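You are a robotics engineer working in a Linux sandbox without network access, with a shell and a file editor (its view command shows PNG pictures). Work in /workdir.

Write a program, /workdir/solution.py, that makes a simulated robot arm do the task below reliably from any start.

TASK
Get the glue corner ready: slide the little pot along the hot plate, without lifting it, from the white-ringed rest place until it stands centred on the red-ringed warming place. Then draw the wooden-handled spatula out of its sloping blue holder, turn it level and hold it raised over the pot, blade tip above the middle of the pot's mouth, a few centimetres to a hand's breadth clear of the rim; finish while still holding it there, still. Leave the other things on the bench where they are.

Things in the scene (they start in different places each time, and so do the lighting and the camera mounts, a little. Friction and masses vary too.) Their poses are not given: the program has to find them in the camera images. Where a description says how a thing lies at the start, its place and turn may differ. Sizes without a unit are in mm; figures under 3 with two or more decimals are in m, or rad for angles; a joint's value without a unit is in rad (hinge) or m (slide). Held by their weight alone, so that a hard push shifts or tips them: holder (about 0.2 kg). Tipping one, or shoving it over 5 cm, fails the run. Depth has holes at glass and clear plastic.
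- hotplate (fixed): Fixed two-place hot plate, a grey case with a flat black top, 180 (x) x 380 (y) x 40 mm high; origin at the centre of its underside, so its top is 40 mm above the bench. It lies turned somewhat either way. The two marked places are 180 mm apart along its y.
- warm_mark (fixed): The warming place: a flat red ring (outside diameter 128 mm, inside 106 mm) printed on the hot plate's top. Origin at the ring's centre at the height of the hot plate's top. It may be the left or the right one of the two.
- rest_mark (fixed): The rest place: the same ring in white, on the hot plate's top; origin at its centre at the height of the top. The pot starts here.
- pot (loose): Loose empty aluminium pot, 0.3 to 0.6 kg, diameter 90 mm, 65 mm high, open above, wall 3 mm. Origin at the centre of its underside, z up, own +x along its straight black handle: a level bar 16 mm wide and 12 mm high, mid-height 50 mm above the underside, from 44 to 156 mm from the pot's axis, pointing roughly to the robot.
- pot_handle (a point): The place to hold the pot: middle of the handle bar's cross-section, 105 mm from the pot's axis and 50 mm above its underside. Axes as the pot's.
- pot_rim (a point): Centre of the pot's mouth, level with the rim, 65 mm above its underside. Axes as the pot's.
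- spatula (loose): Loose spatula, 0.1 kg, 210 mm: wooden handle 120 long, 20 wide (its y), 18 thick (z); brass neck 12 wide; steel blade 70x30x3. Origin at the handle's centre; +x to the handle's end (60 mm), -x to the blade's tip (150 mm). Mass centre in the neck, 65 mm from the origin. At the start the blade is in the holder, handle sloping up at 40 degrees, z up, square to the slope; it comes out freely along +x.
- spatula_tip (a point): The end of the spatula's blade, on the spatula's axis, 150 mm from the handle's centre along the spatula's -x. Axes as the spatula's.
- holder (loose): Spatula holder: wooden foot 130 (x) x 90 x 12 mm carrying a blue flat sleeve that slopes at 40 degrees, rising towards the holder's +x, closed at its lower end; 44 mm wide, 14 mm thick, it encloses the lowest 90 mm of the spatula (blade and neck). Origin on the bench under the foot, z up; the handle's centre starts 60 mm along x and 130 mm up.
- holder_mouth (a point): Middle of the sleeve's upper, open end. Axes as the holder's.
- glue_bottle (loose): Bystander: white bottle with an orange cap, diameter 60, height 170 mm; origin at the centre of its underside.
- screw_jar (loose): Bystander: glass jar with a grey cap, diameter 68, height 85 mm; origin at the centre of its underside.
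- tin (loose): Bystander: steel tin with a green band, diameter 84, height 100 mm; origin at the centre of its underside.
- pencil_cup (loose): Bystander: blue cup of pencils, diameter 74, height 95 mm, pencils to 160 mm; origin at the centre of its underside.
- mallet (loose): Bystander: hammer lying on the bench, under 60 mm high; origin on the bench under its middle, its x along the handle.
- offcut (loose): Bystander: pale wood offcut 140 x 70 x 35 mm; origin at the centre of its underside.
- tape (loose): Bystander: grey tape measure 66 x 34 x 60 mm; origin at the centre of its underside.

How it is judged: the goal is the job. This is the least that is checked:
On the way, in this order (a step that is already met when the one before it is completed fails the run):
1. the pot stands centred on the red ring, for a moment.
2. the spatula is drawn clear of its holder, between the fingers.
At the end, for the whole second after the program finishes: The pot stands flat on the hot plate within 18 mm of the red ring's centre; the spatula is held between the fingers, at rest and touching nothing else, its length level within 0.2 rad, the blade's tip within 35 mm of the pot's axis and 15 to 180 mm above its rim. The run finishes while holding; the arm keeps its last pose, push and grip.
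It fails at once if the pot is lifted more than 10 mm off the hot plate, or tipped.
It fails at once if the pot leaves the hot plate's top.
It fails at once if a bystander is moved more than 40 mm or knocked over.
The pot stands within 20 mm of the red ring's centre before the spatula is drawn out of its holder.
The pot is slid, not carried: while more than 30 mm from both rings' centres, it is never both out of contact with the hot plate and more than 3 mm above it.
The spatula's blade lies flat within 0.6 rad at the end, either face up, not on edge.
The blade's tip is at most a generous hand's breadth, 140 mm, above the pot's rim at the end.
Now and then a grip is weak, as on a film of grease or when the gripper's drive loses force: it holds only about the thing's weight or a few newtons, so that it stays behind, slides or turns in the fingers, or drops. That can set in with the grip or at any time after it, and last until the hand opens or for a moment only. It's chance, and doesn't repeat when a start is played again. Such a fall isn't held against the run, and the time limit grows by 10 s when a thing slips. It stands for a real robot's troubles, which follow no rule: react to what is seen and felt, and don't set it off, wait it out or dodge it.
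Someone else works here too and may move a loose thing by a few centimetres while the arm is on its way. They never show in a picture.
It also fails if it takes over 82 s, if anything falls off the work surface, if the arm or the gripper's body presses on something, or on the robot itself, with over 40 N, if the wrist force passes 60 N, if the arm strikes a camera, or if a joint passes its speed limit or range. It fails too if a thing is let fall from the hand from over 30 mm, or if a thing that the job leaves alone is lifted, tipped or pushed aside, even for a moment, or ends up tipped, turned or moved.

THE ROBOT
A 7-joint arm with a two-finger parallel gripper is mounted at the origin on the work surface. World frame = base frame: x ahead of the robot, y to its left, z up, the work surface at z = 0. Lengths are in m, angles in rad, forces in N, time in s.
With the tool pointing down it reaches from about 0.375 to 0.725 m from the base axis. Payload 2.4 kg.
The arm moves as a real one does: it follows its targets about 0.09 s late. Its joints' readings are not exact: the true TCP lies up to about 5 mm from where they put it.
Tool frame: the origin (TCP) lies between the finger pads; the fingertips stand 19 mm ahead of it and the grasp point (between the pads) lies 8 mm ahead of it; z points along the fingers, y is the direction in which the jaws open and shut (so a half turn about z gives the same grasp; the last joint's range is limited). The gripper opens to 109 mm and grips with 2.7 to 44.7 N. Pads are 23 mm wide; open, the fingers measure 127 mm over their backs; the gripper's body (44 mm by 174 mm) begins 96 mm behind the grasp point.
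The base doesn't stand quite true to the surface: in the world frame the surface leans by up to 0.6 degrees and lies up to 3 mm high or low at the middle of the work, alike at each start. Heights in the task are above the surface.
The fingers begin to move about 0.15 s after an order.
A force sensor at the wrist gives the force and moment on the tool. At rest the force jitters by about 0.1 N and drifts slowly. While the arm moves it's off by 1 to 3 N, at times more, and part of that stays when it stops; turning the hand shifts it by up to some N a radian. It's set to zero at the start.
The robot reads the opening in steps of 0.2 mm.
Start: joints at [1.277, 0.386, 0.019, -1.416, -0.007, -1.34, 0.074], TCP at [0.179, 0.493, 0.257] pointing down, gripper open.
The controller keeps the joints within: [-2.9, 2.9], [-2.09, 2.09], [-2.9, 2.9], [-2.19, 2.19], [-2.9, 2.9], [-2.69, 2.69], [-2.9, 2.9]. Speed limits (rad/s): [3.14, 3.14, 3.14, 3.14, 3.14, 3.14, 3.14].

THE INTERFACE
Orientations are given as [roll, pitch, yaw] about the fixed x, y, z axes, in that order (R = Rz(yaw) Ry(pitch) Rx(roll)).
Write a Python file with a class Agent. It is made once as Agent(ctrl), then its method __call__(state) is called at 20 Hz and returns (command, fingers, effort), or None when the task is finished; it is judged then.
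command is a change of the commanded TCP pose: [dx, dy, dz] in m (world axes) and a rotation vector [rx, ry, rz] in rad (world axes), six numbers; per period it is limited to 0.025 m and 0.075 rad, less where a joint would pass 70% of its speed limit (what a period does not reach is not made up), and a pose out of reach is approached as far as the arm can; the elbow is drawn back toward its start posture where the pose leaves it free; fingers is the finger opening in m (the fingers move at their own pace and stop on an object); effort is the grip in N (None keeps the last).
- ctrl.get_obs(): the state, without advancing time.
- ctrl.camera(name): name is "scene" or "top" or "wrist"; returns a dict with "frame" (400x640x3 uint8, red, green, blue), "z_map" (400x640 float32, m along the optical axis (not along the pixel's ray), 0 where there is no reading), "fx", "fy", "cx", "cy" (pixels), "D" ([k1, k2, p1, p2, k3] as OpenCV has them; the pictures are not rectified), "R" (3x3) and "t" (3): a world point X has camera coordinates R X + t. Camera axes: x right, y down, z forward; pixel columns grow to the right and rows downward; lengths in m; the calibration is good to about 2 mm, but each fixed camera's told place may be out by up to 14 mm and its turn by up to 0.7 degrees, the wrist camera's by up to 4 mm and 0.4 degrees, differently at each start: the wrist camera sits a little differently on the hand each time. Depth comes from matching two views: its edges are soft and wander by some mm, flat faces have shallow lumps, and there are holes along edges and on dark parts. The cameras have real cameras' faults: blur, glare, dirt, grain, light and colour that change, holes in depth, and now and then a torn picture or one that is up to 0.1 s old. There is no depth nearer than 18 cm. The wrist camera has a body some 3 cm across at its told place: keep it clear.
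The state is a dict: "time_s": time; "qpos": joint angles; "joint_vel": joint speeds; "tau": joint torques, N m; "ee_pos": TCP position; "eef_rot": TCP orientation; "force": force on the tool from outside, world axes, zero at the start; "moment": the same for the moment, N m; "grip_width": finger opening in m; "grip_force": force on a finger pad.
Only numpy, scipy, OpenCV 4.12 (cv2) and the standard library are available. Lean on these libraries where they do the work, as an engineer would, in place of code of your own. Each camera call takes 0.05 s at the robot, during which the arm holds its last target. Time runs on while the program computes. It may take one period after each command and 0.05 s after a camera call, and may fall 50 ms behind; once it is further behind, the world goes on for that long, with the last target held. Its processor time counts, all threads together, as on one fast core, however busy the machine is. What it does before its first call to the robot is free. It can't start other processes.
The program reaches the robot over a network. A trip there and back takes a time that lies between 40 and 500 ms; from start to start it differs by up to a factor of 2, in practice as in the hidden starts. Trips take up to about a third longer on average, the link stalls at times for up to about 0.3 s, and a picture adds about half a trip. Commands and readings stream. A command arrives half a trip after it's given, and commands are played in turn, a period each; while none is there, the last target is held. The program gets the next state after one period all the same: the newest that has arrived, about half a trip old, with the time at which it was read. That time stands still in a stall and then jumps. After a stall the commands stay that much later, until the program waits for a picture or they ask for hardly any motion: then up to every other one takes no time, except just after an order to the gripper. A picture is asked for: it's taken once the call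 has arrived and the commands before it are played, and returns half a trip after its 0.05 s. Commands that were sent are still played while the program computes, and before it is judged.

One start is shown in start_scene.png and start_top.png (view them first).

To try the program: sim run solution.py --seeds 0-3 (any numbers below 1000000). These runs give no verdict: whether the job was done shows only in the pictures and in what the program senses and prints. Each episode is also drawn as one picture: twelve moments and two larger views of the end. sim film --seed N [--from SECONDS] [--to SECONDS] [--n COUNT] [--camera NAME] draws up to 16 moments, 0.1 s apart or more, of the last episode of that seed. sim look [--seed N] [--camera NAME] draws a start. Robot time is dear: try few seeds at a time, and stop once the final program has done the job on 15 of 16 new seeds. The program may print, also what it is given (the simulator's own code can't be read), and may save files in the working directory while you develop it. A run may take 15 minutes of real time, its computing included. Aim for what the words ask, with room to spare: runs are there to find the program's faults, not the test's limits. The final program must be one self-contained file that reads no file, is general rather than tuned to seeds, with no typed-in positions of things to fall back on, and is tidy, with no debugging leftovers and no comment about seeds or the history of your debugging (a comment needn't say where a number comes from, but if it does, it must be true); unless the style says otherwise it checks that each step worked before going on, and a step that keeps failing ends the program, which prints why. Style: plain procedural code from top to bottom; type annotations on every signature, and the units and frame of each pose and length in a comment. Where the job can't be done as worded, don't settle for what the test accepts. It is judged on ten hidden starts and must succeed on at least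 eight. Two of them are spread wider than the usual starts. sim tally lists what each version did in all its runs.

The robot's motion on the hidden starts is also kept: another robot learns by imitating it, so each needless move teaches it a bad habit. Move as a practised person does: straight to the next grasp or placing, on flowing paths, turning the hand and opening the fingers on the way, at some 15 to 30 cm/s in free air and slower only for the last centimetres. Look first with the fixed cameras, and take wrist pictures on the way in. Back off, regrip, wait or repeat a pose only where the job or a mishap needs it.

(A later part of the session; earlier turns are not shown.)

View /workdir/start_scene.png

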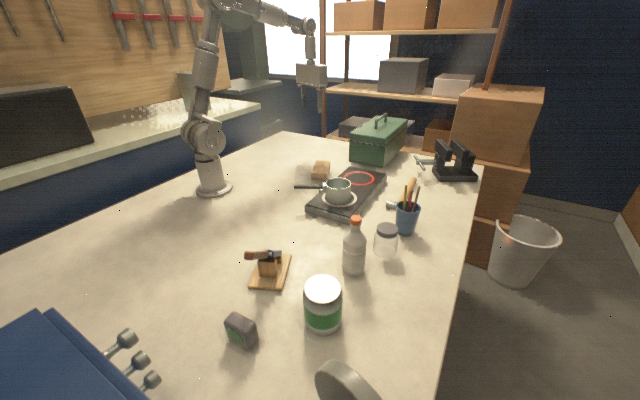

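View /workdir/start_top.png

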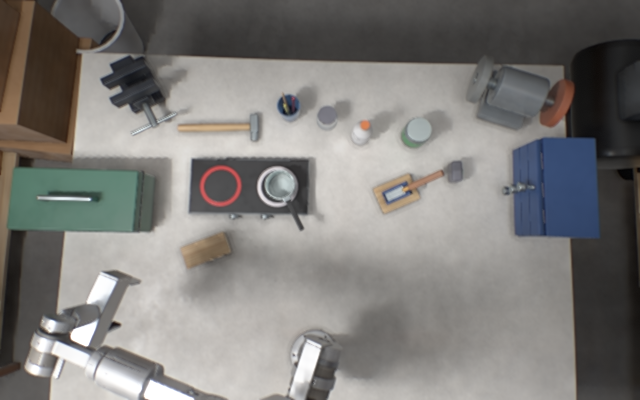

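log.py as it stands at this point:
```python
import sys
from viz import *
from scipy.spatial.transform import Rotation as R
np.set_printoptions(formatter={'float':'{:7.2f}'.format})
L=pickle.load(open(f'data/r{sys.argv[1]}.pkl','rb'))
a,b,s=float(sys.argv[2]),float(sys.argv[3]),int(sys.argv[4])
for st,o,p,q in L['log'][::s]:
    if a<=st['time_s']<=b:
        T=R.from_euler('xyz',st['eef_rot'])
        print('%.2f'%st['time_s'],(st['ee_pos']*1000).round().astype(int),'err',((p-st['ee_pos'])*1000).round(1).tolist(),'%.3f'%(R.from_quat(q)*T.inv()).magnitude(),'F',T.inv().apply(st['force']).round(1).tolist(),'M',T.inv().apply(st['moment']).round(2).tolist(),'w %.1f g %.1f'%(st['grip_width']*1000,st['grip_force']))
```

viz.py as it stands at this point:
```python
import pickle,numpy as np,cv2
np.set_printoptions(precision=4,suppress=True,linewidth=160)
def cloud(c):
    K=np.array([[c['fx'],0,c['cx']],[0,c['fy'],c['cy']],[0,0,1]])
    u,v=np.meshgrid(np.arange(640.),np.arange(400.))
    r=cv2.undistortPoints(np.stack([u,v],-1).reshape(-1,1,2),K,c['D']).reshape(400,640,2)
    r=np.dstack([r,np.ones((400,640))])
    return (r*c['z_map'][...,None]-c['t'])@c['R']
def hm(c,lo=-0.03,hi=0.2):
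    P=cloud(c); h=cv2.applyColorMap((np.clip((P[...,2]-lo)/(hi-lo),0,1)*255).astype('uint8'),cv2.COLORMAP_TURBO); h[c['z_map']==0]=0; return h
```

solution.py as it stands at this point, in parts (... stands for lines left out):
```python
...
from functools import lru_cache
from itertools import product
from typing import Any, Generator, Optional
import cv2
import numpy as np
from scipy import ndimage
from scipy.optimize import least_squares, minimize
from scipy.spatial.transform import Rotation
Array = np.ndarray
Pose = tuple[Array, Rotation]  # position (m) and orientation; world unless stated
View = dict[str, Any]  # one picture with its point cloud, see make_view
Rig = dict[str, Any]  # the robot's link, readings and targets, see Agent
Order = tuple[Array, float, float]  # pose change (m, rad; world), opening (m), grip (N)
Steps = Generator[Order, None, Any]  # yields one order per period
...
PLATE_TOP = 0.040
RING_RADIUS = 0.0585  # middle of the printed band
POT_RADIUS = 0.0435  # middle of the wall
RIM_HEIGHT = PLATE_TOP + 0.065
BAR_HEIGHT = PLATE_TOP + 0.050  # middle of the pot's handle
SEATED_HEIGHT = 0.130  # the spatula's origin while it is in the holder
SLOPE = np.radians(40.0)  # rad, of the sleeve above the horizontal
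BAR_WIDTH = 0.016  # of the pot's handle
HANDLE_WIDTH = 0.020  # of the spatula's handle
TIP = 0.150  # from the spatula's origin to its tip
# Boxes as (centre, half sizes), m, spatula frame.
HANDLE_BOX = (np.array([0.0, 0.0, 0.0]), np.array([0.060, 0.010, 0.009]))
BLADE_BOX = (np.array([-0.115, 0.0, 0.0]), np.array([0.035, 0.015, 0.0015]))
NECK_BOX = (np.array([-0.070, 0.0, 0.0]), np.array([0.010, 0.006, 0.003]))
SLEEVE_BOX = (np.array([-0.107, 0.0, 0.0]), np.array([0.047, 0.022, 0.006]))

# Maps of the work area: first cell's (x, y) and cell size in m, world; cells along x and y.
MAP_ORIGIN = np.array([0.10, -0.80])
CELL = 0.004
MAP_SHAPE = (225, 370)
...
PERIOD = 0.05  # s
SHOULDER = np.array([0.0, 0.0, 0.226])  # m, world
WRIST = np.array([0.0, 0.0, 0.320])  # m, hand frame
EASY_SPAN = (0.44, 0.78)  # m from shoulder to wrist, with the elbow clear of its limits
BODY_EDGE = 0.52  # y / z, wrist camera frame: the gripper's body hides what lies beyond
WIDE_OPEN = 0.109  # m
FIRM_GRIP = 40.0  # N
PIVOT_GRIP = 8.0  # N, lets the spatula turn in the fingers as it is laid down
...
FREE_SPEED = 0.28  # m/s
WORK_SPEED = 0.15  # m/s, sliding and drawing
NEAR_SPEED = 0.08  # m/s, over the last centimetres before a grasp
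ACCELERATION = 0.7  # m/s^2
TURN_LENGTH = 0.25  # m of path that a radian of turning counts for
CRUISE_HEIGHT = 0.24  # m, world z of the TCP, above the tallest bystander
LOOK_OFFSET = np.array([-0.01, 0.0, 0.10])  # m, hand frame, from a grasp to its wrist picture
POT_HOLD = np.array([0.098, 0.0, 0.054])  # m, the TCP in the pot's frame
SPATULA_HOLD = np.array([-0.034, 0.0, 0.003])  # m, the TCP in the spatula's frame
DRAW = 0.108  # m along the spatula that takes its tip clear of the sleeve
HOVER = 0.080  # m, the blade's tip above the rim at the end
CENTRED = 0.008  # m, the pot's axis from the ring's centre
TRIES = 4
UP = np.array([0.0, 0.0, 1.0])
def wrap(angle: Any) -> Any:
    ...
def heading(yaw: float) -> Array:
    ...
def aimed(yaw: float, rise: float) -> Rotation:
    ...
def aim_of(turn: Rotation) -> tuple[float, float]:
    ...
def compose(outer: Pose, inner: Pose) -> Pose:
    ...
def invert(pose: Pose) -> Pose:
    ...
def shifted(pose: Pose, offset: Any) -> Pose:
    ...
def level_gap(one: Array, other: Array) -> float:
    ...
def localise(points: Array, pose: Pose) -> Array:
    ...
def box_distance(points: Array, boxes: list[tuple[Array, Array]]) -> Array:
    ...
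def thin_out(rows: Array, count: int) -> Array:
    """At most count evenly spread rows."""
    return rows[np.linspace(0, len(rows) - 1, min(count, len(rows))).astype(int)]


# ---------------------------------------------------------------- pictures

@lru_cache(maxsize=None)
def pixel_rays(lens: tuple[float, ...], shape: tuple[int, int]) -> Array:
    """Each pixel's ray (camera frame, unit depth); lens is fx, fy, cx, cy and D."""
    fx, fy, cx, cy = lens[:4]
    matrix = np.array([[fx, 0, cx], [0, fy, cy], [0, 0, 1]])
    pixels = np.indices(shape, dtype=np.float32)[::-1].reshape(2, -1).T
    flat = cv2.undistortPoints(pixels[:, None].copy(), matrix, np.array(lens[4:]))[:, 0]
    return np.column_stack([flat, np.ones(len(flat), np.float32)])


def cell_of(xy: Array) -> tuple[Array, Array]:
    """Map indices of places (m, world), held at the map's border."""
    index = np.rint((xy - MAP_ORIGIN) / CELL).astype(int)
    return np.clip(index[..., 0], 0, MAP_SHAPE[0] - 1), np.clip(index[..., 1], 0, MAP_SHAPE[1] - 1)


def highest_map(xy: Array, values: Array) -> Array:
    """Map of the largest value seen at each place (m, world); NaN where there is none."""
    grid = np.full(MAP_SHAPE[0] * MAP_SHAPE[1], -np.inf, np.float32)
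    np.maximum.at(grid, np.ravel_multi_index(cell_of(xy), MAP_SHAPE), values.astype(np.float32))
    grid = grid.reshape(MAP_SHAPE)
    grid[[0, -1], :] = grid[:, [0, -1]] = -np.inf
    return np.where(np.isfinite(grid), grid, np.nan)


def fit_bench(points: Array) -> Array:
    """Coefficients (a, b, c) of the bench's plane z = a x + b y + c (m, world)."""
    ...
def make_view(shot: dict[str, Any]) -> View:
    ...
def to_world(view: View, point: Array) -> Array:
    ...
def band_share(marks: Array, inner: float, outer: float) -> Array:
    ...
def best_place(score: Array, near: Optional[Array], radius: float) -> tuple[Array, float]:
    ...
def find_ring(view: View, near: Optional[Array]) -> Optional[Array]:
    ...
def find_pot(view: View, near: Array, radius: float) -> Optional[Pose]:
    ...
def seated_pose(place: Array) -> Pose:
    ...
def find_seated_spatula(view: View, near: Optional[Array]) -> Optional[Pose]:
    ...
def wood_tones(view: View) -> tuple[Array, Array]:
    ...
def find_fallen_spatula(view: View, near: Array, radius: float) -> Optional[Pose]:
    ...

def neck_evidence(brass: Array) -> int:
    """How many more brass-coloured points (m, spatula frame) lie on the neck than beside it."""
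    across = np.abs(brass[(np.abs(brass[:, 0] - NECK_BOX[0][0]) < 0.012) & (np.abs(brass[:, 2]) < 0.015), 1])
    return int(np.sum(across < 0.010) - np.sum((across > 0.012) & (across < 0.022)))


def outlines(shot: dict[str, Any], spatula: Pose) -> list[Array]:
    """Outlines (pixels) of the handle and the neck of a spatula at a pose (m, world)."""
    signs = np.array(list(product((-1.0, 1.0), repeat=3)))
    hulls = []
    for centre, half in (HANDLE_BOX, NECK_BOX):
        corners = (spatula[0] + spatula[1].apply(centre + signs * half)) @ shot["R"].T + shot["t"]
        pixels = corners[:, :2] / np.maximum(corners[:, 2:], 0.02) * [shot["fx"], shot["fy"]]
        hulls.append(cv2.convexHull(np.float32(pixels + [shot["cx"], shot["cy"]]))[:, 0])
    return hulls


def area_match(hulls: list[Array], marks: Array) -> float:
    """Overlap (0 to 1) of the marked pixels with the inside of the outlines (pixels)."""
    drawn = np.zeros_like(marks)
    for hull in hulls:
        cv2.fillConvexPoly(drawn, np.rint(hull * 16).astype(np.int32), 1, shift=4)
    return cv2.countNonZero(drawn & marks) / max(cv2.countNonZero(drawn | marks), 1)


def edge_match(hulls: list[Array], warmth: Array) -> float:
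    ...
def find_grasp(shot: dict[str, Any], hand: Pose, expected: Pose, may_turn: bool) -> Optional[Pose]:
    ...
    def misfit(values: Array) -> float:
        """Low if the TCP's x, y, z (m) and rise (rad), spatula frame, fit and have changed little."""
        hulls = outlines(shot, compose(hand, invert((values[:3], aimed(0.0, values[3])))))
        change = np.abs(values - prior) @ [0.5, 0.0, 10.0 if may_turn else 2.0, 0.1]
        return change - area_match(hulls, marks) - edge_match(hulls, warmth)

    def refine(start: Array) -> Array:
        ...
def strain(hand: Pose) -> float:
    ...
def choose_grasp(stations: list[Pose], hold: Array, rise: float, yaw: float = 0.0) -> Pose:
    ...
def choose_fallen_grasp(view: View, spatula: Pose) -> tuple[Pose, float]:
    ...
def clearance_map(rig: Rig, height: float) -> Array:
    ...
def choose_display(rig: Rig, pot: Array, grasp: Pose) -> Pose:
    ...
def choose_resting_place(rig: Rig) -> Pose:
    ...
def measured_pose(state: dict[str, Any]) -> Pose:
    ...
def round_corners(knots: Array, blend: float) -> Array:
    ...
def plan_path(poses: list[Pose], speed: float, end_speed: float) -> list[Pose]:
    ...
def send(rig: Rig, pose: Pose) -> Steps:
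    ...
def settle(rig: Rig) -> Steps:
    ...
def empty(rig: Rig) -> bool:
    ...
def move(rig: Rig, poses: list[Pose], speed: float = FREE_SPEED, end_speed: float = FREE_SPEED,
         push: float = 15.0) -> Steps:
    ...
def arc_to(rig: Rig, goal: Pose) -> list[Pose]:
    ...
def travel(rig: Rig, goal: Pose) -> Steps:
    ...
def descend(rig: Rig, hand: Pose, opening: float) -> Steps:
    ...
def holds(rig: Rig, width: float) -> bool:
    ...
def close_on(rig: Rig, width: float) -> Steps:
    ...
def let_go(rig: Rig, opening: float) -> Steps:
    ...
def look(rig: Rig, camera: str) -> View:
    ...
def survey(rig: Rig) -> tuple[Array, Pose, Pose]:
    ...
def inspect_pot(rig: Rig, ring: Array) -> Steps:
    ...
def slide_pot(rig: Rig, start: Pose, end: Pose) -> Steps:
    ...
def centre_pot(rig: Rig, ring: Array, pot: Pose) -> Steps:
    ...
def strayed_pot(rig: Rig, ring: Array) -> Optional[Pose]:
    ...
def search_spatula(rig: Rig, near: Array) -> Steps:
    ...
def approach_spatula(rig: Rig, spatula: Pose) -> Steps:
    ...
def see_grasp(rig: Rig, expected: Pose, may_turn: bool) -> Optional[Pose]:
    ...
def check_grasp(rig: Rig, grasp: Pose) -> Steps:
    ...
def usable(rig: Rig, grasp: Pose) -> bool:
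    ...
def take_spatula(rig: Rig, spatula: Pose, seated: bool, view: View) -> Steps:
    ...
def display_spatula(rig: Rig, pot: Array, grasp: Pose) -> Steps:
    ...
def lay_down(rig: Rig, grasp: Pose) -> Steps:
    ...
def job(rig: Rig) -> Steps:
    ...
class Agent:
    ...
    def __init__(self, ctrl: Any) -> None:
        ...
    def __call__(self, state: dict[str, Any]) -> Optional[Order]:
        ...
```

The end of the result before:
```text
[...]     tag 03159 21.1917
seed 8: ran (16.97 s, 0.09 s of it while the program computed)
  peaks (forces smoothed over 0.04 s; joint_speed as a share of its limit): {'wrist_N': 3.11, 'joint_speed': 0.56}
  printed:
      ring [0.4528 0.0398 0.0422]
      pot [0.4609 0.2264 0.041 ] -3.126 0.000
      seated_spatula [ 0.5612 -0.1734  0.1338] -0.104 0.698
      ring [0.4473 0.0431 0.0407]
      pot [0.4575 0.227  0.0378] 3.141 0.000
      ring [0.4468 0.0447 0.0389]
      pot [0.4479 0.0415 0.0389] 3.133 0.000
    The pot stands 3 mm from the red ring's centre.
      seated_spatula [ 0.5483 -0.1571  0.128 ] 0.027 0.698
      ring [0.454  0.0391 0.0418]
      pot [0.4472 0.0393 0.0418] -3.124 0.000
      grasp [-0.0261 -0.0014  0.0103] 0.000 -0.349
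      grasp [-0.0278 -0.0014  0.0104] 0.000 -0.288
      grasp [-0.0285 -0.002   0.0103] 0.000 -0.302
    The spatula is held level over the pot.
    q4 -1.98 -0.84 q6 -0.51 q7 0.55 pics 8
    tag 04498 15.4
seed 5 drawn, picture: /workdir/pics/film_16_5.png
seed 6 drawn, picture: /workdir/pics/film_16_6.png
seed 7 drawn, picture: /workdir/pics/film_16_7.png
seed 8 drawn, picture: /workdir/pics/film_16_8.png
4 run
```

```bash
cd /workdir; python3 log.py 03159 4 7 2; python3 log.py 05892 4 7 2; python3 - <<'E'
from viz import *
for tag in ['03607','03159']:
  L=pickle.load(open(f'data/r{tag}.pkl','rb'))
  for st,o,p,q in L['log'][-75::4]: print(st['time_s'],st['qpos'].round(2),st['ee_pos'],(p-st['ee_pos']).round(3))
rows=[]
for tag in ['03607','05892','03159','04498']:
  L=pickle.load(open(f'data/r{tag}.pkl','rb'))
  W=[c for n,k,c in L['pics'] if n=='wrist']; W=W[-3:] if tag!='05892' else [W[-4],W[-3],W[-1]]
  rows.append(np.hstack([c['frame'][70:340,240:370,::-1] for c in W]+[hm(c)[70:340,240:370] for c in W]))
cv2.imwrite('m.png',cv2.resize(np.vstack(rows),None,fx=1.8,fy=1.8))
E
```

View /workdir/m.png

View /workdir/pics/film_16_5.png

```text
4.03 [489 -12 114] err [-1.0, -0.2, -15.9] 3.139 F [0.1, 0.0, 0.6] M [-0.0, -0.02, 0.01] w 79.9 g 0.0
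4.12 [489 -12 106] err [-1.1, -0.4, -12.3] 3.139 F [-0.9, 1.6, 0.2] M [-0.0, -0.02, 0.0] w 79.9 g 0.0
4.22 [489 -12  98] err [-0.9, -0.6, -5.7] 3.140 F [-0.0, 0.6, 0.3] M [0.01, -0.0, 0.0] w 79.9 g 0.0
4.32 [489 -12  94] err [-0.7, -0.5, -1.6] 3.139 F [-0.7, 0.5, -0.1] M [0.01, -0.03, -0.01] w 79.9 g 0.0
4.42 [489 -12  93] err [-0.9, -0.3, -0.4] 3.139 F [0.1, 0.5, -0.2] M [0.0, -0.01, 0.0] w 79.9 g 0.0
4.52 [489 -12  92] err [-0.8, -0.3, 0.3] 3.139 F [-0.0, 0.3, -0.3] M [0.0, -0.0, 0.0] w 79.9 g 0.0
4.62 [489 -12  92] err [-0.6, -0.3, 1.0] 3.139 F [-0.2, -0.1, -0.3] M [0.01, 0.0, -0.0] w 76.8 g 0.0
4.72 [489 -12  91] err [-0.5, -0.3, 1.1] 3.139 F [0.1, -0.1, -0.4] M [0.01, 0.0, -0.0] w 64.0 g 0.0
4.82 [489 -12  92] err [-0.6, -0.3, 0.7] 3.139 F [-0.3, 0.1, -0.6] M [0.01, -0.01, 0.0] w 50.9 g 0.0
4.92 [489 -12  92] err [-0.7, -0.3, 0.3] 3.139 F [0.0, 0.3, -0.4] M [0.01, -0.0, -0.0] w 34.9 g 0.0
5.03 [489 -12  93] err [-0.8, -0.3, 0.1] 3.139 F [0.1, 0.3, -0.5] M [0.0, -0.01, -0.01] w 20.2 g 0.0
5.12 [489 -12  93] err [-0.6, 1.5, -0.0] 3.139 F [-0.0, 0.3, 0.1] M [-0.07, 0.0, 0.02] w 15.7 g 40.0
5.22 [489 -12  93] err [0.1, 8.2, -0.1] 3.138 F [-0.2, 0.9, 0.7] M [-0.13, -0.01, 0.04] w 15.7 g 40.0
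5.33 [489 -11  93] err [0.6, 12.4, -0.3] 3.138 F [-0.9, 1.6, 0.8] M [-0.23, -0.08, 0.07] w 15.9 g 10.1
5.42 [490  -4  93] err [0.1, 6.2, -0.2] 3.135 F [-0.2, 1.6, -0.5] M [-0.29, -0.05, 0.1] w 15.9 g 9.1
5.53 [490   4  92] err [-0.3, -1.7, 0.2] 3.140 F [0.1, -0.0, -0.2] M [-0.15, -0.01, 0.11] w 15.9 g 9.1
5.62 [490   5  92] err [-0.4, -2.9, 0.1] 3.140 F [-0.6, 0.6, 0.8] M [-0.04, -0.07, 0.0] w 15.9 g 9.1
5.72 [491   4  93] err [-1.0, -2.6, -0.1] 3.139 F [-0.3, 0.2, -0.2] M [0.01, -0.01, 0.0] w 19.2 g 0.0
5.83 [491   4  93] err [-1.1, -1.8, 0.0] 3.139 F [-0.7, 0.2, -0.2] M [0.01, -0.03, 0.0] w 31.8 g 0.0
5.92 [491   2  93] err [-1.8, -0.6, 3.6] 3.139 F [-0.3, -0.0, -0.1] M [0.02, -0.02, -0.01] w 45.2 g 0.0
6.03 [491   0  94] err [-2.9, 1.2, 13.0] 3.138 F [0.0, 1.1, 0.2] M [-0.07, -0.01, 0.01] w 61.1 g 0.0
6.12 [489   1  98] err [-2.9, 0.7, 26.2] 3.139 F [-0.2, 0.1, 1.5] M [0.0, -0.01, -0.0] w 75.8 g 0.0
6.22 [487   1 110] err [-2.7, 0.3, 37.7] 3.139 F [-0.7, 0.1, 0.2] M [-0.01, 0.01, -0.01] w 90.5 g 0.0
6.33 [486   1 128] err [-3.9, 0.3, 40.2] 3.139 F [-0.2, 0.3, 0.2] M [0.01, -0.0, 0.0] w 104.5 g 0.0
6.42 [484   0 151] err [-3.5, 0.5, 31.9] 3.139 F [0.1, -0.2, -0.7] M [-0.0, -0.02, 0.0] w 108.3 g 0.0
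6.53 [482   0 171] err [-1.9, 0.4, 19.2] 3.139 F [-0.2, -0.0, -0.3] M [-0.0, -0.01, -0.0] w 108.8 g 0.0
6.62 [481   1 184] err [-0.8, 0.3, 7.8] 3.139 F [0.3, 1.2, -1.1] M [-0.02, -0.01, 0.01] w 108.8 g 0.0
6.72 [480   1 191] err [-0.4, 0.1, 1.6] 3.139 F [-0.4, 0.4, -0.1] M [0.0, -0.02, -0.01] w 108.8 g 0.0
6.83 [480   1 192] err [-0.2, -0.0, -0.3] 3.139 F [-0.2, 0.5, -0.0] M [-0.01, -0.0, 0.0] w 108.8 g 0.0
4.03 [448 158  95] err [-1.1, -0.2, -1.7] 3.139 F [0.4, 0.8, 0.2] M [-0.02, 0.18, -0.02] w 79.9 g 0.0
4.12 [448 158  94] err [-0.9, -0.3, -0.3] 3.139 F [0.5, 0.7, 0.3] M [-0.02, 0.2, -0.02] w 79.9 g 0.0
4.23 [448 158  93] err [-0.7, -0.2, 0.7] 3.137 F [0.6, 0.4, -0.2] M [-0.02, 0.19, -0.03] w 79.9 g 0.0
4.33 [448 157  92] err [-0.5, -0.1, 1.3] 3.136 F [0.4, 0.7, -0.2] M [-0.03, 0.19, -0.03] w 78.4 g 0.0
4.43 [448 157  93] err [-0.5, -0.1, 1.1] 3.137 F [0.4, 0.6, -0.1] M [-0.03, 0.19, -0.04] w 66.4 g 0.0
4.53 [448 158  93] err [-0.7, -0.2, 0.6] 3.138 F [0.6, 1.1, 0.1] M [-0.02, 0.2, -0.03] w 52.1 g 0.0
4.63 [448 158  93] err [-0.8, -0.2, 0.2] 3.138 F [0.2, 1.0, -0.0] M [-0.03, 0.2, -0.03] w 37.4 g 0.0
4.72 [448 158  94] err [-0.8, -0.3, 0.0] 3.138 F [0.4, 0.9, 0.2] M [-0.03, 0.2, -0.03] w 23.9 g 0.0
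4.83 [448 158  94] err [-1.8, -1.9, -0.0] 3.139 F [0.6, -0.2, 0.5] M [-0.01, 0.25, -0.03] w 15.7 g 39.9
4.92 [448 158  94] err [-5.5, -7.6, -0.1] 3.139 F [1.0, -0.4, 1.0] M [0.05, 0.3, -0.09] w 15.7 g 39.9
5.03 [447 157  94] err [-11.4, -17.8, -0.1] 3.139 F [0.7, -0.9, 0.5] M [0.08, 0.33, -0.09] w 15.7 g 39.9
5.13 [442 154  94] err [-14.7, -27.0, -0.3] 3.141 F [0.2, -2.3, 1.1] M [0.29, 0.1, -0.22] w 15.7 g 40.0
5.22 [436 143  94] err [-16.7, -28.6, -0.2] 3.139 F [0.3, 0.3, 0.8] M [0.04, 0.27, -0.08] w 15.7 g 39.9
5.33 [427 129  94] err [-16.5, -27.1, -0.3] 3.140 F [0.1, -0.7, 1.2] M [0.07, 0.21, -0.07] w 15.7 g 39.9
5.43 [420 116  94] err [-16.7, -26.6, -0.3] 3.140 F [0.7, -1.0, 0.0] M [0.08, 0.16, -0.1] w 15.7 g 39.9
5.53 [412 104  94] err [-17.6, -27.1, -0.1] 3.140 F [-0.3, -1.1, -1.7] M [0.13, 0.11, -0.09] w 15.7 g 39.9
5.62 [404  91  94] err [-17.7, -26.7, 0.2] 3.140 F [-0.3, -0.9, -1.4] M [0.16, 0.1, -0.1] w 15.7 g 39.9
5.72 [396  78  94] err [-17.6, -26.3, 0.3] 3.139 F [-0.5, -1.0, -0.5] M [0.13, 0.12, -0.1] w 15.7 g 39.9
5.83 [387  64  95] err [-16.8, -25.0, 0.2] 3.139 F [0.5, -0.0, 1.4] M [0.11, 0.2, -0.1] w 15.7 g 39.9
5.92 [379  52  95] err [-17.4, -25.9, 0.0] 3.138 F [0.4, -0.3, 1.7] M [0.08, 0.25, -0.1] w 15.7 g 39.9
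6.03 [371  38  95] err [-16.6, -24.7, -0.2] 3.139 F [0.8, -0.5, 1.9] M [0.11, 0.23, -0.09] w 15.7 g 39.9
6.13 [363  26  95] err [-14.9, -21.9, -0.2] 3.139 F [0.4, -0.6, 0.5] M [0.13, 0.16, -0.1] w 15.7 g 39.9
6.22 [355  15  95] err [-10.4, -14.9, -0.3] 3.139 F [-0.3, 0.1, -0.1] M [0.14, 0.12, -0.1] w 15.7 g 39.9
6.33 [349   4  95] err [-4.1, -4.5, -0.3] 3.140 F [-0.3, -0.1, 0.4] M [0.1, 0.06, -0.09] w 15.7 g 39.9
6.43 [346  -2  95] err [-1.4, 0.9, -0.3] 3.140 F [0.5, 1.3, -0.4] M [0.02, 0.18, -0.08] w 15.7 g 39.9
6.53 [346  -2  95] err [-1.2, 1.1, -0.3] 3.140 F [0.6, 0.2, 0.4] M [0.14, 0.18, -0.08] w 15.7 g 39.9
6.62 [346  -2  95] err [-1.1, 1.1, -0.3] 3.139 F [1.3, 0.8, -0.1] M [0.03, 0.28, -0.03] w 15.7 g 39.9
6.73 [345  -2  95] err [-0.8, 1.0, -0.3] 3.138 F [0.3, 0.6, -0.0] M [-0.04, 0.18, -0.01] w 17.5 g 0.0
6.83 [345   0  95] err [-0.5, -0.3, 0.3] 3.139 F [0.3, 0.2, 0.3] M [0.01, 0.18, -0.02] w 29.4 g 0.0
6.92 [345   0  95] err [0.1, -0.8, 4.0] 3.139 F [0.2, 0.5, -0.1] M [0.0, 0.19, -0.02] w 42.6 g 0.0
11.5083 [-0.34  0.59  0.01 -1.55  0.15 -0.67 -0.41] [ 0.6264 -0.2193  0.1154] [0.021 0.    0.016]
11.7083 [-0.33  0.61  0.01 -1.46  0.13 -0.74 -0.38] [ 0.6483 -0.2201  0.1342] [0.022 0.001 0.017]
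11.9083 [-0.32  0.63  0.02 -1.36  0.11 -0.81 -0.35] [ 0.6712 -0.2206  0.1536] [0.021 0.001 0.016]
12.1083 [-0.32  0.65  0.03 -1.26  0.09 -0.89 -0.32] [ 0.6931 -0.2211  0.1719] [0.009 0.001 0.006]
12.3083 [-0.32  0.67  0.04 -1.22  0.08 -0.92 -0.31] [ 0.7019 -0.2209  0.1787] [ 0.     0.001 -0.001]
12.75 [-0.32  0.67  0.04 -1.21  0.08 -0.92 -0.3 ] [ 0.7029 -0.2196  0.178 ] [-0.002  0.001  0.002]
12.9583 [-0.3   0.68  0.04 -1.17  0.05 -0.98 -0.25] [ 0.7008 -0.2176  0.1811] [-0.006  0.007  0.009]
13.15 [-0.26  0.73  0.02 -1.03  0.01 -1.18 -0.12] [ 0.6957 -0.209   0.1916] [-0.01   0.011  0.015]
13.3583 [-0.24  0.85  0.04 -0.74 -0.03 -1.54  0.04] [ 0.6885 -0.1923  0.2085] [-0.012  0.008  0.013]
13.55 [-0.24  1.    0.1  -0.38 -0.06 -1.9   0.2 ] [ 0.6809 -0.1794  0.2231] [-0.017  0.013  0.011]
13.75 [-0.24  1.11  0.35 -0.1  -0.24 -2.17  0.36] [ 0.669  -0.164   0.2267] [-0.02   0.019  0.013]
13.95 [-0.31  0.99  0.38 -0.37 -0.15 -2.04  0.61] [ 0.6543 -0.1515  0.2298] [-0.022  0.028  0.006]
14.15 [-0.34  0.85  0.31 -0.68 -0.01 -1.84  0.83] [ 0.6382 -0.1291  0.2274] [-0.021  0.028 -0.005]
14.3583 [-0.34  0.75  0.23 -0.93  0.1  -1.63  1.02] [ 0.6212 -0.1071  0.212 ] [-0.019  0.027 -0.013]
14.55 [-0.32  0.68  0.17 -1.12  0.17 -1.46  1.17] [ 0.6068 -0.0884  0.1912] [-0.013  0.02  -0.005]
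14.75 [-0.29  0.64  0.14 -1.22  0.21 -1.36  1.26] [ 0.5992 -0.0726  0.1786] [-0.007  0.006  0.005]
14.95 [-0.29  0.64  0.14 -1.24  0.22 -1.35  1.27] [ 0.5962 -0.0719  0.1771] [-0.004  0.005  0.007]
15.1583 [-0.3   0.63  0.14 -1.24  0.22 -1.35  1.27] [ 0.5951 -0.0742  0.1778] [-0.003  0.008  0.006]
15.2583 [-0.3   0.63  0.14 -1.24  0.22 -1.35  1.27] [ 0.5949 -0.0744  0.178 ] [-0.003  0.008  0.006]
17.25 [-0.42  0.68 -0.15 -1.31 -0.09 -0.84  0.52] [ 0.5826 -0.416   0.1589] [ 0.01  -0.016  0.013]
17.45 [-0.45  0.7  -0.12 -1.21 -0.1  -0.92  0.5 ] [ 0.5938 -0.4346  0.177 ] [ 0.004 -0.006  0.003]
17.6417 [-0.47  0.71 -0.1  -1.17 -0.1  -0.94  0.5 ] [ 0.5978 -0.4404  0.182 ] [ 0.     0.    -0.002]
17.9583 [-0.47  0.71 -0.1  -1.17 -0.11 -0.95  0.5 ] [ 0.5987 -0.4396  0.1805] [-0.001  0.002  0.002]
18.1667 [-0.49  0.73 -0.07 -1.11 -0.11 -1.04  0.49] [ 0.5999 -0.4344  0.1847] [-0.001  0.009  0.01 ]
18.3667 [-0.53  0.8   0.01 -0.88 -0.08 -1.33  0.48] [ 0.6031 -0.42    0.1984] [-0.002  0.014  0.015]
18.5667 [-0.58  0.96  0.12 -0.48 -0.08 -1.74  0.48] [ 0.6055 -0.4051  0.2158] [-0.001  0.042  0.015]
18.7667 [-0.56  1.1   0.36 -0.13 -0.26 -2.06  0.52] [ 0.6101 -0.3778  0.2225] [-0.     0.07   0.016]
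18.9667 [-0.56  1.02  0.4  -0.3  -0.22 -2.02  0.65] [ 0.6133 -0.3308  0.2255] [0.002 0.078 0.015]
19.1667 [-0.53  0.91  0.36 -0.54 -0.12 -1.89  0.76] [ 0.6185 -0.2749  0.2281] [0.001 0.078 0.012]
19.3667 [-0.47  0.84  0.33 -0.7  -0.07 -1.79  0.86] [ 0.6238 -0.2185  0.2283] [0.001 0.078 0.012]
19.5667 [-0.4   0.79  0.31 -0.8  -0.03 -1.72  0.95] [ 0.6291 -0.1627  0.2282] [0.001 0.078 0.01 ]
19.7583 [-0.33  0.75  0.29 -0.87  0.   -1.66  1.04] [ 0.6336 -0.1119  0.2263] [0.001 0.082 0.005]
19.9667 [-0.25  0.73  0.28 -0.94  0.02 -1.6   1.14] [ 0.639  -0.0573  0.2182] [ 0.     0.075 -0.008]
20.1667 [-0.18  0.73  0.27 -1.    0.05 -1.52  1.21] [ 0.6437 -0.004   0.1977] [-0.002  0.044 -0.008]
20.3667 [-0.15  0.73  0.26 -1.04  0.05 -1.46  1.24] [0.6443 0.0147 0.1813] [-0.003  0.029  0.005]
20.5667 [-0.15  0.73  0.25 -1.05  0.06 -1.46  1.24] [0.6435 0.0167 0.1779] [-0.002  0.027  0.009]
20.7667 [-0.15  0.73  0.25 -1.05  0.06 -1.46  1.24] [0.6431 0.0137 0.1775] [-0.002  0.03   0.009]
20.9667 [-0.15  0.73  0.25 -1.05  0.06 -1.46  1.24] [0.6427 0.0151 0.1772] [-0.001  0.029  0.009]
```

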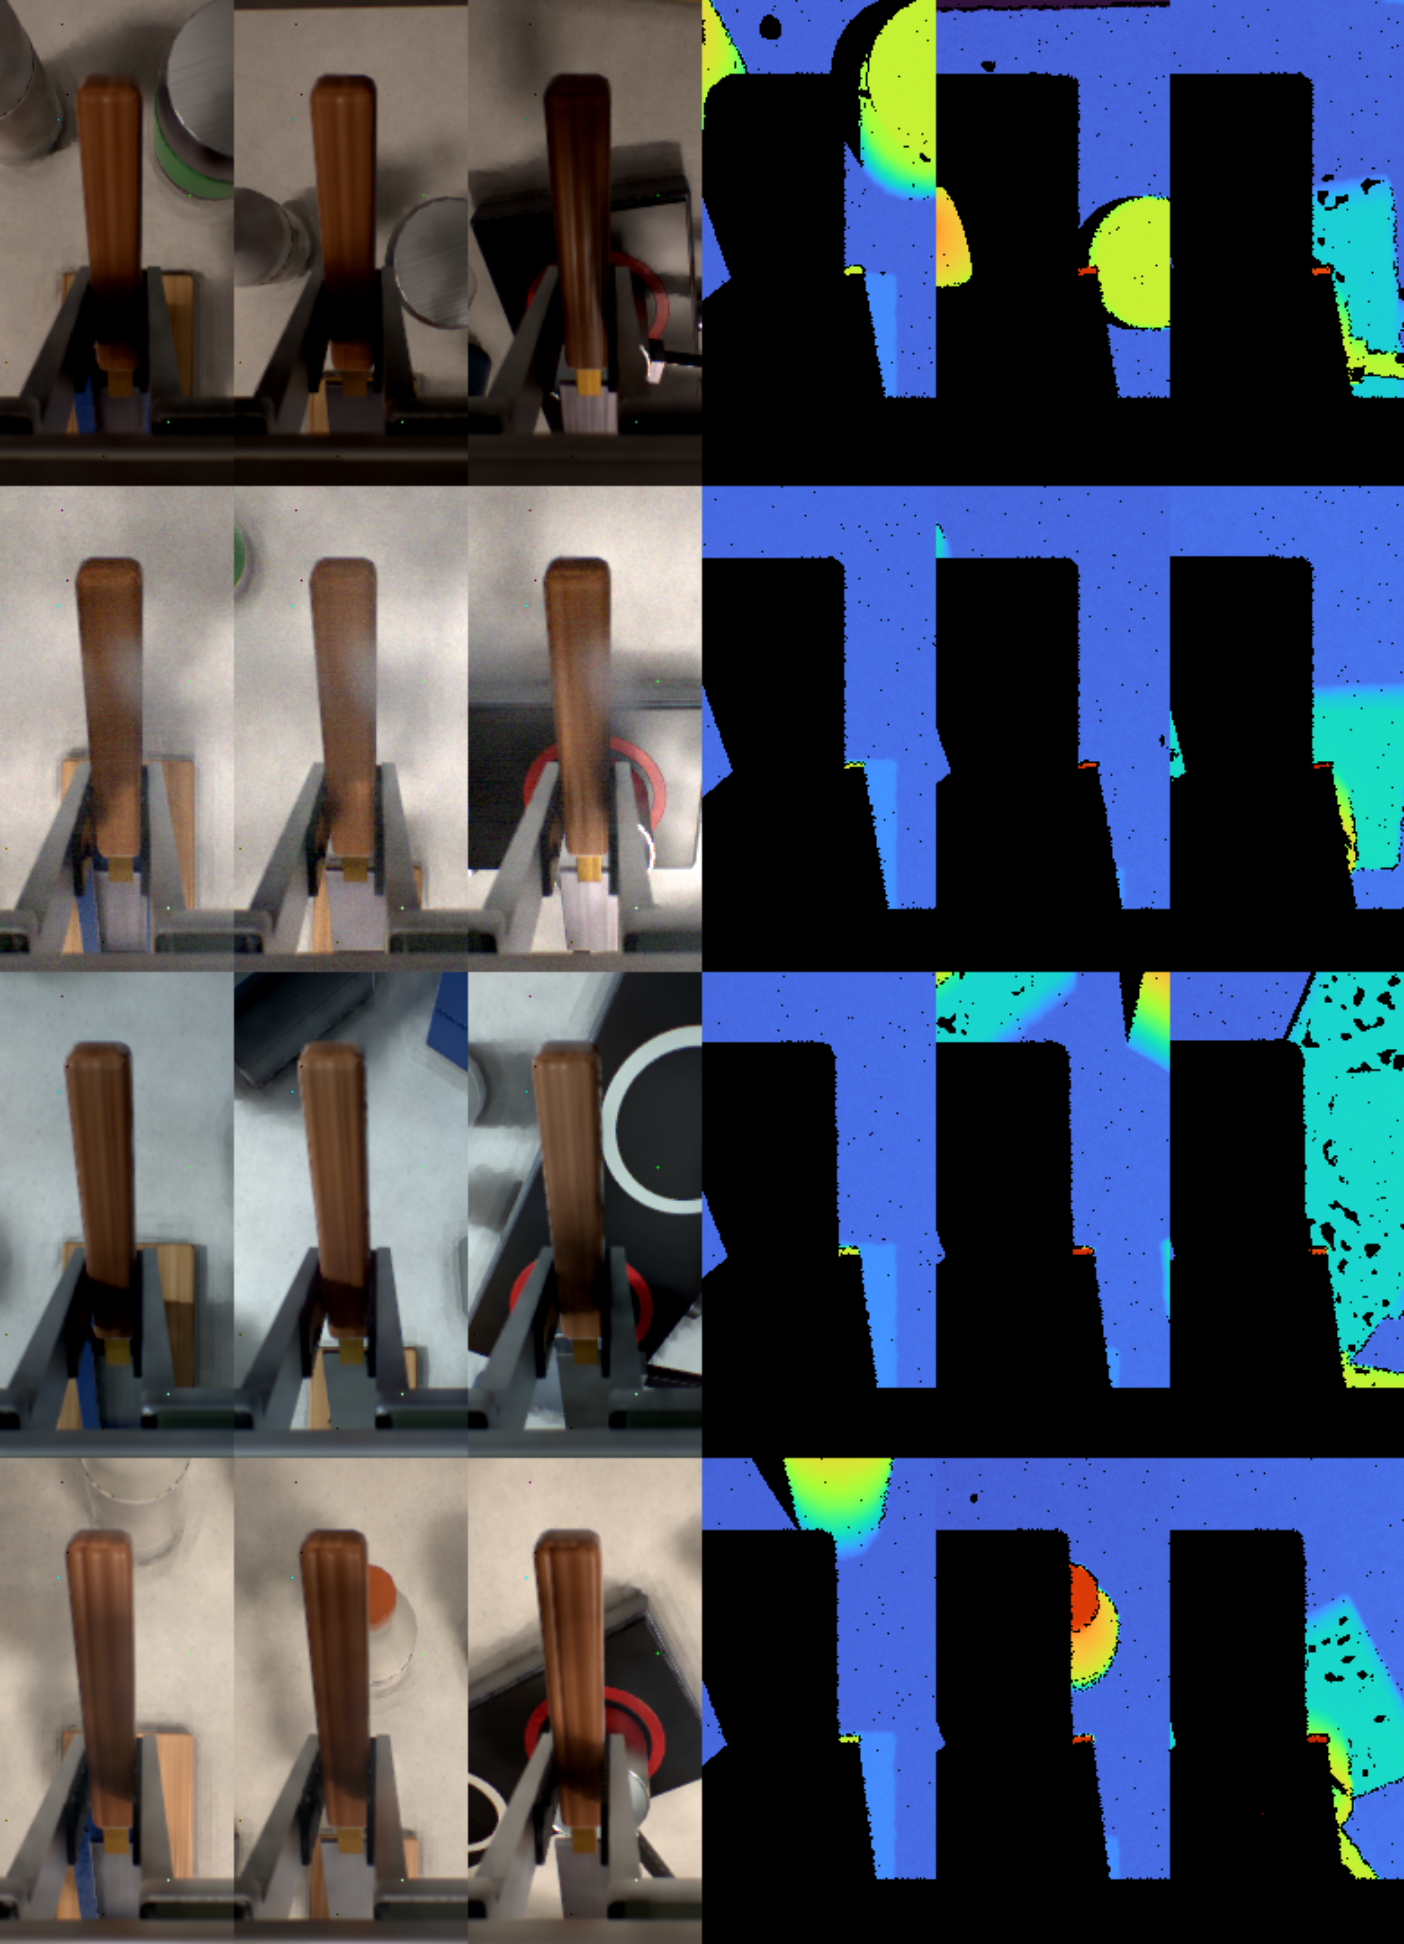

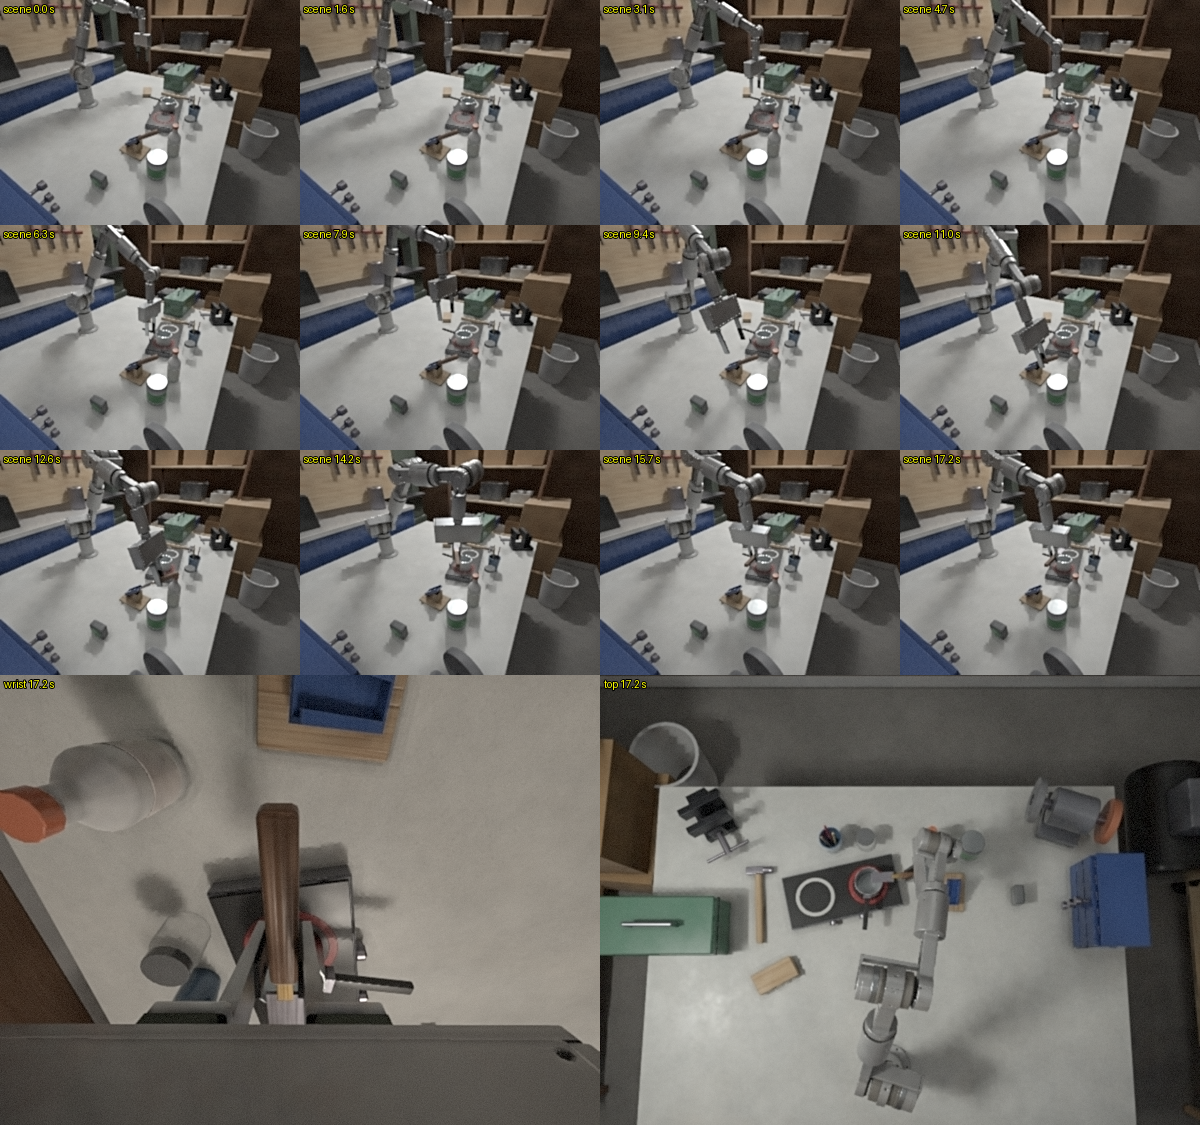

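```bash
cd /workdir; mkdir -p keep; cp data/r*.pkl keep/; python3 - <<'E'
s=open('solution.py').read()
a=s.index('def outlines');b=s.index('def area_match')
s=s[:a]+'''@lru_cache(maxsize=None)
def spatula_corners() -> tuple[Array, Array]:
    """Corners (m, spatula frame) of the bevelled handle and of the neck."""
    signs = np.array(list(product((-1.0, 1.0), repeat=3)))
    handle = np.vstack([signs * (HANDLE_BOX[1] - BEVEL * cut) for cut in 1 - np.eye(3)])
    return handle, NECK_BOX[0] + signs * NECK_BOX[1]


def outlines(shot: dict[str, Any], hand: Pose, values: Array) -> list[Array]:
    """Outlines (pixels) of the handle and the neck, held by the hand (m, world) with the
    TCP's x, y, z (m) and the hand's rise (rad) in the spatula's frame as in values."""
    origin, frame = compose(hand, invert((values[:3], aimed(0.0, values[3]))))
    hulls = []
    for part in spatula_corners():
        corners = (origin + frame.apply(part)) @ shot["R"].T + shot["t"]  # m, camera frame
        pixels = corners[:, :2] / np.maximum(corners[:, 2:], 0.02) * [shot["fx"], shot["fy"]]
        hulls.append(cv2.convexHull(np.float32(pixels + [shot["cx"], shot["cy"]]))[:, 0])
    return hulls


'''+s[b:]
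s=s.replace("hulls = outlines(shot, compose(hand, invert((values[:3], aimed(0.0, values[3])))))","hulls = outlines(shot, hand, values)")
s=s.replace("BLADE_BOX = (np.array([-0.115, 0.0, 0.0]), np.array([0.035, 0.015, 0.0015]))\n","").replace("TIP = 0.150","BEVEL = 0.002  # of that handle's edges\nTIP = 0.150")
open('solution.py','w').write(s)
E
cat > t3.py <<'E'
from solution import *
import solution as S,pickle,time
np.set_printoptions(precision=2,suppress=True,linewidth=200)
D=[]
for tag in ['03745','00272','03607','05892','03159','04498']:
  L=pickle.load(open(f'keep/r{tag}.pkl','rb'))
  W=[(c,measured_pose(L['log'][min(k+1,len(L['log'])-1)][0])) for n,k,c in L['pics'] if n=='wrist' and abs(L['log'][k][0]['grip_width']-.02)<.001]
  D.append((W,(np.array([-.025,0,.004]),aimed(0,0)) if tag in('03745','00272') else (SPATULA_HOLD,aimed(0,-.349))))
for end,bev in product((.082,.086,.090),(.0015,.003)):
  S.NECK_BOX=(np.array([-(end+.06)/2,0,0]),np.array([(end-.06)/2,.006,.003]));S.BEVEL=bev;S.spatula_corners.cache_clear()
  E=[];Z=[]
  for W,g in D:
    g0=find_grasp(*W[0],g,False);Z.append((g0[0]-g[0])[[0,2]]*1000)
    for w in W[1:3]:
      r=find_grasp(*w,(g0[0]-[.008,0,0],g0[1]*aimed(0,.25)),True);E.append(aim_of(r[1])[1]-aim_of(g[1])[1])
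  print(end,bev,np.array(E),np.array(Z).T.round().ravel())
E
OPENBLAS_NUM_THREADS=1 python3 t3.py
```

```text
0.082 0.0015 [0.   0.12 0.05 0.2  0.09 0.11 0.07 0.04 0.11 0.08] [3. 2. 4. 4. 4. 4. 3. 3. 3. 3. 5. 4.]
0.082 0.003 [0.08 0.24 0.06 0.05 0.07 0.09 0.06 0.03 0.08 0.05] [ 3.  2.  3.  3.  2.  3.  2. -2.  0.  0.  2.  1.]
0.086 0.0015 [ 0.02  0.19  0.05 -0.01  0.19  0.05  0.05  0.02  0.07  0.04] [3. 2. 4. 4. 4. 4. 3. 2. 3. 2. 5. 3.]
0.086 0.003 [0.01 0.02 0.14 0.05 0.04 0.15 0.04 0.02 0.05 0.02] [3. 2. 3. 3. 3. 3. 2. 1. 1. 1. 3. 2.]
0.09 0.0015 [-0.01  0.23  0.03  0.19  0.2   0.19  0.02  0.01  0.05  0.02] [3. 2. 4. 4. 4. 4. 4. 5. 3. 3. 5. 4.]
0.09 0.003 [-0.05  0.21  0.01  0.19  0.01  0.01  0.   -0.    0.04 -0.  ] [3. 1. 4. 3. 3. 3. 3. 5. 2. 2. 4. 3.]
```

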